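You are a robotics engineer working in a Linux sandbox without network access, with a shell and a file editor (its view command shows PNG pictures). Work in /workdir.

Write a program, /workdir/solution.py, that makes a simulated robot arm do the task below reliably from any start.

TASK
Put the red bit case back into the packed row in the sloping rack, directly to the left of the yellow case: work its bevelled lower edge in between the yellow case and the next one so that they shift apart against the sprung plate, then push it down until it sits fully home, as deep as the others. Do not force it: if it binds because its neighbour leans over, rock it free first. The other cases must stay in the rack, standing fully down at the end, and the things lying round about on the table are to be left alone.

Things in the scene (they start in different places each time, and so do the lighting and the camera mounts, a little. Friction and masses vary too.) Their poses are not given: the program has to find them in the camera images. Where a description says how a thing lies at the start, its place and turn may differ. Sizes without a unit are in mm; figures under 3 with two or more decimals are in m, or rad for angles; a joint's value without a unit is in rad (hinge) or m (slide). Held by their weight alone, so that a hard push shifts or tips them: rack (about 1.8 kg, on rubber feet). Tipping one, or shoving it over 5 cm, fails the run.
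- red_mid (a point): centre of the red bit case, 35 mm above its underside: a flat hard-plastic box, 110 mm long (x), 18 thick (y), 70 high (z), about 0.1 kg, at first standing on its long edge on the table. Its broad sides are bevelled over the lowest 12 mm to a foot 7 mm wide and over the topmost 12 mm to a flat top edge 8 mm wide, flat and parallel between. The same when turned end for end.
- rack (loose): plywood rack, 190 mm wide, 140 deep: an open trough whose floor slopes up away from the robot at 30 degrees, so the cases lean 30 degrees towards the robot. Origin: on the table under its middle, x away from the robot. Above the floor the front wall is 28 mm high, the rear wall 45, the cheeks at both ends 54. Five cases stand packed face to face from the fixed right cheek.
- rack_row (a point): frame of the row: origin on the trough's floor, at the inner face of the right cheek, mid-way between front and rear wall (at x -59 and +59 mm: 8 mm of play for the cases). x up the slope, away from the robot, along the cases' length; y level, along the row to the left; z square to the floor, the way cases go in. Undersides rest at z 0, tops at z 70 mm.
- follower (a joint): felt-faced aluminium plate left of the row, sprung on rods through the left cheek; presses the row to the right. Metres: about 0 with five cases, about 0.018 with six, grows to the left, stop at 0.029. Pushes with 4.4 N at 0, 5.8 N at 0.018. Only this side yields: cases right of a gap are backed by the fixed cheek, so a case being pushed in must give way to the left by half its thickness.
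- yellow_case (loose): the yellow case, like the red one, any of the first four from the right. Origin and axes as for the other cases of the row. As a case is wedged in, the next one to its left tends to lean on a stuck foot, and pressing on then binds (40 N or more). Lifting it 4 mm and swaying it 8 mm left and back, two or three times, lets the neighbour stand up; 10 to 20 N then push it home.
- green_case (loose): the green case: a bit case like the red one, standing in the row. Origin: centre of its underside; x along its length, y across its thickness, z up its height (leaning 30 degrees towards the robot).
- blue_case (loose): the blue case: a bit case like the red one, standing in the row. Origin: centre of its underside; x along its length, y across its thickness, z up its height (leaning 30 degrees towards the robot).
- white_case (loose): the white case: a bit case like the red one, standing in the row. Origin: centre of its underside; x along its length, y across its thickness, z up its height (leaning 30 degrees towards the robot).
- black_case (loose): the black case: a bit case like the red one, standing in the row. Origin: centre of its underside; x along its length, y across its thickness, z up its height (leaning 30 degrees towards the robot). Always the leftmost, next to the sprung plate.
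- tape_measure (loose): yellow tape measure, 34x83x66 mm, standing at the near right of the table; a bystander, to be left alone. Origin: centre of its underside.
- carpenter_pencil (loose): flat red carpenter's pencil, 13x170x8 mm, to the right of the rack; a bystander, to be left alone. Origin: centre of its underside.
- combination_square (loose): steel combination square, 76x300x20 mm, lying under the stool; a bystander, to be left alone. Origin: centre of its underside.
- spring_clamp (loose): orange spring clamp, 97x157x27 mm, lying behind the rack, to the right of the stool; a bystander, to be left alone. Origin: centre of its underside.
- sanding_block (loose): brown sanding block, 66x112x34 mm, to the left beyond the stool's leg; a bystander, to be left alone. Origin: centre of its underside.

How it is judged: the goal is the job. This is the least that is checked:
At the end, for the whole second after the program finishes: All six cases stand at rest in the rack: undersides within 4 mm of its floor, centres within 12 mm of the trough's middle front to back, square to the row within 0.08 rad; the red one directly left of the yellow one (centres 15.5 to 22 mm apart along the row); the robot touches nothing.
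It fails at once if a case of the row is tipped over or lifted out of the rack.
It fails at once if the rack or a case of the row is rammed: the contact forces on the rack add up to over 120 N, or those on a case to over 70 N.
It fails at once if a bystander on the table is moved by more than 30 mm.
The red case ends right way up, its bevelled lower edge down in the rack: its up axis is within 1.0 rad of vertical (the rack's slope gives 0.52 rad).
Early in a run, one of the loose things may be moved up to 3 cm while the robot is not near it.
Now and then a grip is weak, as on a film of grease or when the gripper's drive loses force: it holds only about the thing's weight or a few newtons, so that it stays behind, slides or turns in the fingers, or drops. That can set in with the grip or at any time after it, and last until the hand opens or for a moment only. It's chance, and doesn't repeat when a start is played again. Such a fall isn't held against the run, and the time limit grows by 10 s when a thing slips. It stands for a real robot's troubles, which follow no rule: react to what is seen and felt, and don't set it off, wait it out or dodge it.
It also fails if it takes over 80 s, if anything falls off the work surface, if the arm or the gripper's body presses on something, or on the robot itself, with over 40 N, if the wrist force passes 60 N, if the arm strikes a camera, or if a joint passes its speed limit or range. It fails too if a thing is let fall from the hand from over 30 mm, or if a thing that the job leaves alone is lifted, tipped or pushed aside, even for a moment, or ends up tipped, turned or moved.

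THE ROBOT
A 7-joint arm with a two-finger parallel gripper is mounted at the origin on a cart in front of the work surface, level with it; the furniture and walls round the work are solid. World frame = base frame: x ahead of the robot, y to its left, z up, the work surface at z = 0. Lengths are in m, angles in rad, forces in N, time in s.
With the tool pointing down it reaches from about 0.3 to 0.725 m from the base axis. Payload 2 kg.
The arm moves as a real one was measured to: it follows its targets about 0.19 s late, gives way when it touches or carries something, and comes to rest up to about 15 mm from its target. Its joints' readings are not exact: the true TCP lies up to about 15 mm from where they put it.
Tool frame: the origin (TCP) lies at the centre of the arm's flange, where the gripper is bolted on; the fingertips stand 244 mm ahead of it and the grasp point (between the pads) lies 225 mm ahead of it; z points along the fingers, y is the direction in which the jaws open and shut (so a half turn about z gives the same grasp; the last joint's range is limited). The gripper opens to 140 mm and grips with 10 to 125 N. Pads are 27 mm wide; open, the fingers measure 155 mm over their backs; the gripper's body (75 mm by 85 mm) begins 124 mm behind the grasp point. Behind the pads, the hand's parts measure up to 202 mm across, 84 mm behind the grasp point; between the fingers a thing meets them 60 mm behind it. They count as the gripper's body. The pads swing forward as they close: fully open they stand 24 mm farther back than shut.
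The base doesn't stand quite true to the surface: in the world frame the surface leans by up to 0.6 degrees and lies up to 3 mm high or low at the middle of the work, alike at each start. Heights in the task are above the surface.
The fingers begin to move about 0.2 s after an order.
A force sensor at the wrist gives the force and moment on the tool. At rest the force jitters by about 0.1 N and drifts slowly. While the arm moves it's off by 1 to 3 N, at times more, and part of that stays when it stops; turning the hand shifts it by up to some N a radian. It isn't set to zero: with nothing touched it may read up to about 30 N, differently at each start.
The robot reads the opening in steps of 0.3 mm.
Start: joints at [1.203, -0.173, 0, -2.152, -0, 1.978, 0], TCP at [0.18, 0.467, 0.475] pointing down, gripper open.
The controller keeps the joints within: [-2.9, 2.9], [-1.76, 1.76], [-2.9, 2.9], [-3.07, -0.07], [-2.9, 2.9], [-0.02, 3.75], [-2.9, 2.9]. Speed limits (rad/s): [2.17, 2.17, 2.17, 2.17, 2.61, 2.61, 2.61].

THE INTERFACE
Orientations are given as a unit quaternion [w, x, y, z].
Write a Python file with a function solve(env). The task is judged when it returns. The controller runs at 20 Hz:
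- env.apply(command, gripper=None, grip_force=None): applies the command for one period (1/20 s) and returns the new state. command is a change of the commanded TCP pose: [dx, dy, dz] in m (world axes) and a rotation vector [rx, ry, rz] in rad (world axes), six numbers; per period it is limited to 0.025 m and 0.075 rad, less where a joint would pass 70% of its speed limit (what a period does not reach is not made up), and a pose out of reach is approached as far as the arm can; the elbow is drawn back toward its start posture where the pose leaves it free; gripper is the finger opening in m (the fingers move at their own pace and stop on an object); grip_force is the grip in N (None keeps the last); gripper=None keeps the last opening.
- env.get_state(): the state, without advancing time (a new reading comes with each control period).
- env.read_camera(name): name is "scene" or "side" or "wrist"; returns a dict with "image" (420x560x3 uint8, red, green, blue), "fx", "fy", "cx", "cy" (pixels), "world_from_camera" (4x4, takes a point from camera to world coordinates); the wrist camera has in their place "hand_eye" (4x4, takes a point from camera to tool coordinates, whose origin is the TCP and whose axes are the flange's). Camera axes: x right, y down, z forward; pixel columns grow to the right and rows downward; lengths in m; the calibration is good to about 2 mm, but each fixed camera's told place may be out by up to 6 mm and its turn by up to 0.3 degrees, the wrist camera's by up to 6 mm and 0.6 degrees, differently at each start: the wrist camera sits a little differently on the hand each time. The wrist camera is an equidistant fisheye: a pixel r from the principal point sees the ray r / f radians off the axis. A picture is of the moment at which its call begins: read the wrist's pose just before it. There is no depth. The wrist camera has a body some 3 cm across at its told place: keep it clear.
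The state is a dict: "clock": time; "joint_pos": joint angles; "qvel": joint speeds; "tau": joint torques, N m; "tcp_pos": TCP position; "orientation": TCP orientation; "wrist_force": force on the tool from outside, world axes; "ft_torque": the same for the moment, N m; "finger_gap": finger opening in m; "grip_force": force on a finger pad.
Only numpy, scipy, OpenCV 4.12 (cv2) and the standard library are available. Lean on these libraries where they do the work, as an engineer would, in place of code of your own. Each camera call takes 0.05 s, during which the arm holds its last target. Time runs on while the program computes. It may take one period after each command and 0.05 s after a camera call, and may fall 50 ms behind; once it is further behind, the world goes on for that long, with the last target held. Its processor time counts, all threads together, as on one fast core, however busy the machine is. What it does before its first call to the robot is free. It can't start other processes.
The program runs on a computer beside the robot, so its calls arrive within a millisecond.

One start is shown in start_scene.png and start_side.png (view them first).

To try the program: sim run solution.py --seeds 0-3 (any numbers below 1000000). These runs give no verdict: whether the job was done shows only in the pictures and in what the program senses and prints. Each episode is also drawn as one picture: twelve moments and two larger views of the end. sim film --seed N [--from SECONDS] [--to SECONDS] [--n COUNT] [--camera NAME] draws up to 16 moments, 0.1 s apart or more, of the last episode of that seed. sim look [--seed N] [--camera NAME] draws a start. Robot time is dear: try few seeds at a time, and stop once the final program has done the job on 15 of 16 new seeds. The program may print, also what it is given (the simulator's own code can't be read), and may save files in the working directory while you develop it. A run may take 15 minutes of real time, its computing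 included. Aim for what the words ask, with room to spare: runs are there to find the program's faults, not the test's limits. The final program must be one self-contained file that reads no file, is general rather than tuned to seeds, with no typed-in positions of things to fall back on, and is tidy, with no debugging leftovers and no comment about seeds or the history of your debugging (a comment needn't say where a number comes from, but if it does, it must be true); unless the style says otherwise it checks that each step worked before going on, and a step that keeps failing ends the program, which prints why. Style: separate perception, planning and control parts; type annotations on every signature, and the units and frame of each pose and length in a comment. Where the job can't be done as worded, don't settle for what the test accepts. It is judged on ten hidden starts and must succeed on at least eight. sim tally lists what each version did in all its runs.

```bash
cd /workdir; ls -la; sim --help; nproc; python3 -V
```

View /workdir/start_scene.png

View /workdir/start_side.png

```text
total 604
drwxr-xr-x  3 agent agent   4096 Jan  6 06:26 .
drwxr-xr-x 23 root  root    4096 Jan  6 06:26 ..
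drwxr-xr-x  2 agent agent   4096 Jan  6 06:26 pics
-rw-r--r--  1 agent agent 292034 Jan  1  1970 start_scene.png
-rw-r--r--  1 agent agent 307801 Jan  1  1970 start_side.png
usage: sim [-h] {run,look,film,tally} ...

positional arguments:
  {run,look,film,tally}

options:
  -h, --help            show this help message and exit
4
Python 3.13.15
```

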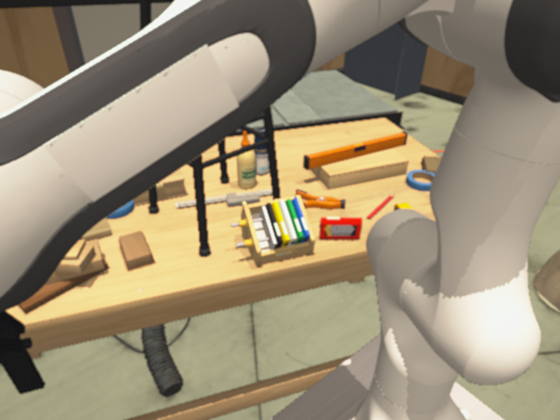

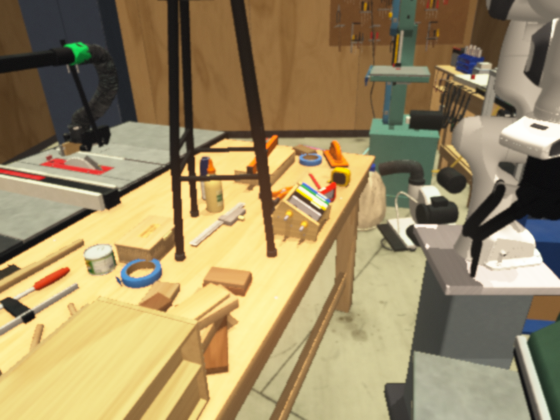

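```bash
cd /workdir; for c in run look film tally; do sim $c --help; done; ls pics; sim look --seed 0 --camera wrist; sim look --seed 1; python3 -c "import cv2,scipy,numpy;print(cv2.__version__,scipy.__version__,numpy.__version__)"; python3 -c "import matplotlib"
```

```text
usage: sim run [-h] [--seeds SEEDS] [--film] program

positional arguments:
  program

options:
  -h, --help     show this help message and exit
  --seeds SEEDS
  --film
usage: sim look [-h] [--seed SEED] [--camera CAMERA]

options:
  -h, --help       show this help message and exit
  --seed SEED
  --camera CAMERA
usage: sim film [-h] [--seed SEED] [--from START] [--to STOP] [--n N]
                [--camera CAMERA]

options:
  -h, --help       show this help message and exit
  --seed SEED
  --from START
  --to STOP
  --n N
  --camera CAMERA
usage: sim tally [-h] [program]

positional arguments:
  program

options:
  -h, --help  show this help message and exit
picture: /workdir/pics/look_1.png
picture: /workdir/pics/look_2.png
4.12.0 1.16.1 2.3.5
Traceback (most recent call last):
  File "<string>", line 1, in <module>
    import matplotlib
ModuleNotFoundError: No module named 'matplotlib'
```

View /workdir/pics/look_1.png

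View /workdir/pics/look_2.png

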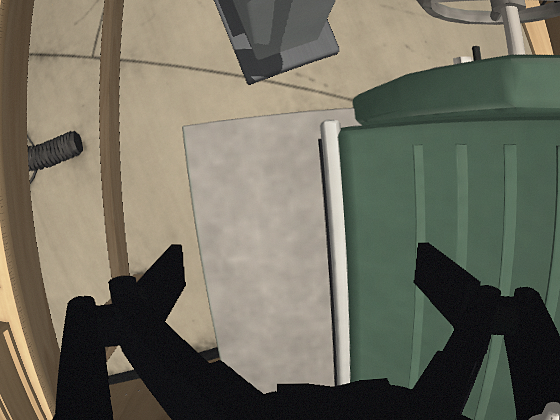

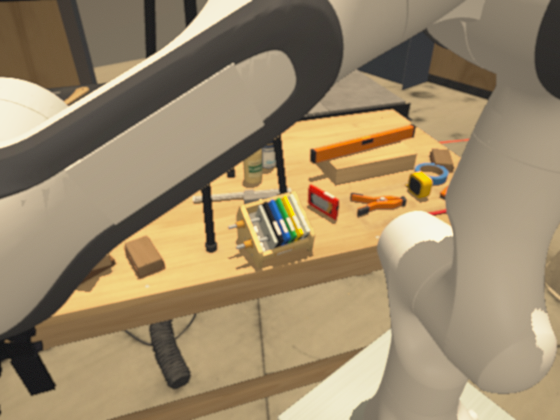

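```bash
cd /workdir; mkdir -p d; cat > p0.py <<'E'
import numpy as np, pickle
np.set_printoptions(precision=4,suppress=True)
def solve(env):
    s=env.get_state(); print(s)
    for n in ("scene","side","wrist"):
        c=env.read_camera(n); print(n,{k:v for k,v in c.items() if k!='image'})
E
sim run p0.py --seeds 0; for s in 2 3 4 5 6 7 8 9 10 11 12 13; do sim look --seed $s; done; ls pics
```

```text
seed 0: ran (1.45 s)
  peaks (forces smoothed over 0.04 s; joint_speed as a share of its limit): {'wrist_N': 0.06, 'joint_speed': 0.0}
  printed:
    {'clock': 0.0, 'joint_pos': array([ 1.203 , -0.1742, -0.0002, -2.151 , -0.    ,  1.9786,  0.    ]), 'qvel': array([-0.0023, -0.0013, -0.002 , -0.0001,  0.001 ,  0.0033,  0.0003]), 'tau': array([ -0.1493, -25.1005,  -0.3287,  23.6943,   0.6494,   2.4849,
            -0.0381]), 'tcp_pos': array([0.1799, 0.4666, 0.4758]), 'orientation': array([-0.0005,  0.8246,  0.5658,  0.0007]), 'wrist_force': array([  7.2818,  13.9714, -23.4005]), 'ft_torque': array([ 0.3438, -0.4458, -0.1609]), 'grip_force': 0.0, 'finger_gap': 0.139988}
    scene {'fx': 417.53091733339363, 'fy': 417.53091733339363, 'cx': 279.09138093428845, 'cy': 210.83466631327306, 'world_from_camera': array([[-0.6561, -0.4329,  0.6182, -0.1621],
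           [-0.7545,  0.3951, -0.5241,  0.3732],
           [-0.0173, -0.8102, -0.5858,  0.7073],
           [ 0.    ,  0.    ,  0.    ,  1.    ]])}
    side {'fx': 399.1699767557067, 'fy': 399.1699767557067, 'cx': 285.87091112599535, 'cy': 203.22232106871482, 'world_from_camera': array([[-0.9999, -0.0025,  0.017 ,  0.5165],
           [-0.0164,  0.4399, -0.8979,  0.99  ],
           [-0.0052, -0.898 , -0.4399,  0.6462],
           [ 0.    ,  0.    ,  0.    ,  1.    ]])}
    wrist {'fx': 362.5896464608859, 'fy': 362.5896464608859, 'cx': 278.17042617232806, 'cy': 213.62929945242783, 'hand_eye': array([[ 0.0003,  0.9766,  0.2149, -0.0714],
           [-1.    ,  0.0006, -0.0013,  0.0118],
           [-0.0014, -0.2149,  0.9766,  0.0197],
           [ 0.    ,  0.    ,  0.    ,  1.    ]])}
1 run
picture: /workdir/pics/look_3.png
picture: /workdir/pics/look_4.png
picture: /workdir/pics/look_5.png
picture: /workdir/pics/look_6.png
picture: /workdir/pics/look_7.png
picture: /workdir/pics/look_8.png
picture: /workdir/pics/look_9.png
picture: /workdir/pics/look_10.png
picture: /workdir/pics/look_11.png
picture: /workdir/pics/look_12.png
picture: /workdir/pics/look_13.png
picture: /workdir/pics/look_14.png
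look_1.png
look_10.png
look_11.png
look_12.png
look_13.png
look_14.png
look_2.png
look_3.png
look_4.png
look_5.png
look_6.png
look_7.png
look_8.png
look_9.png
```

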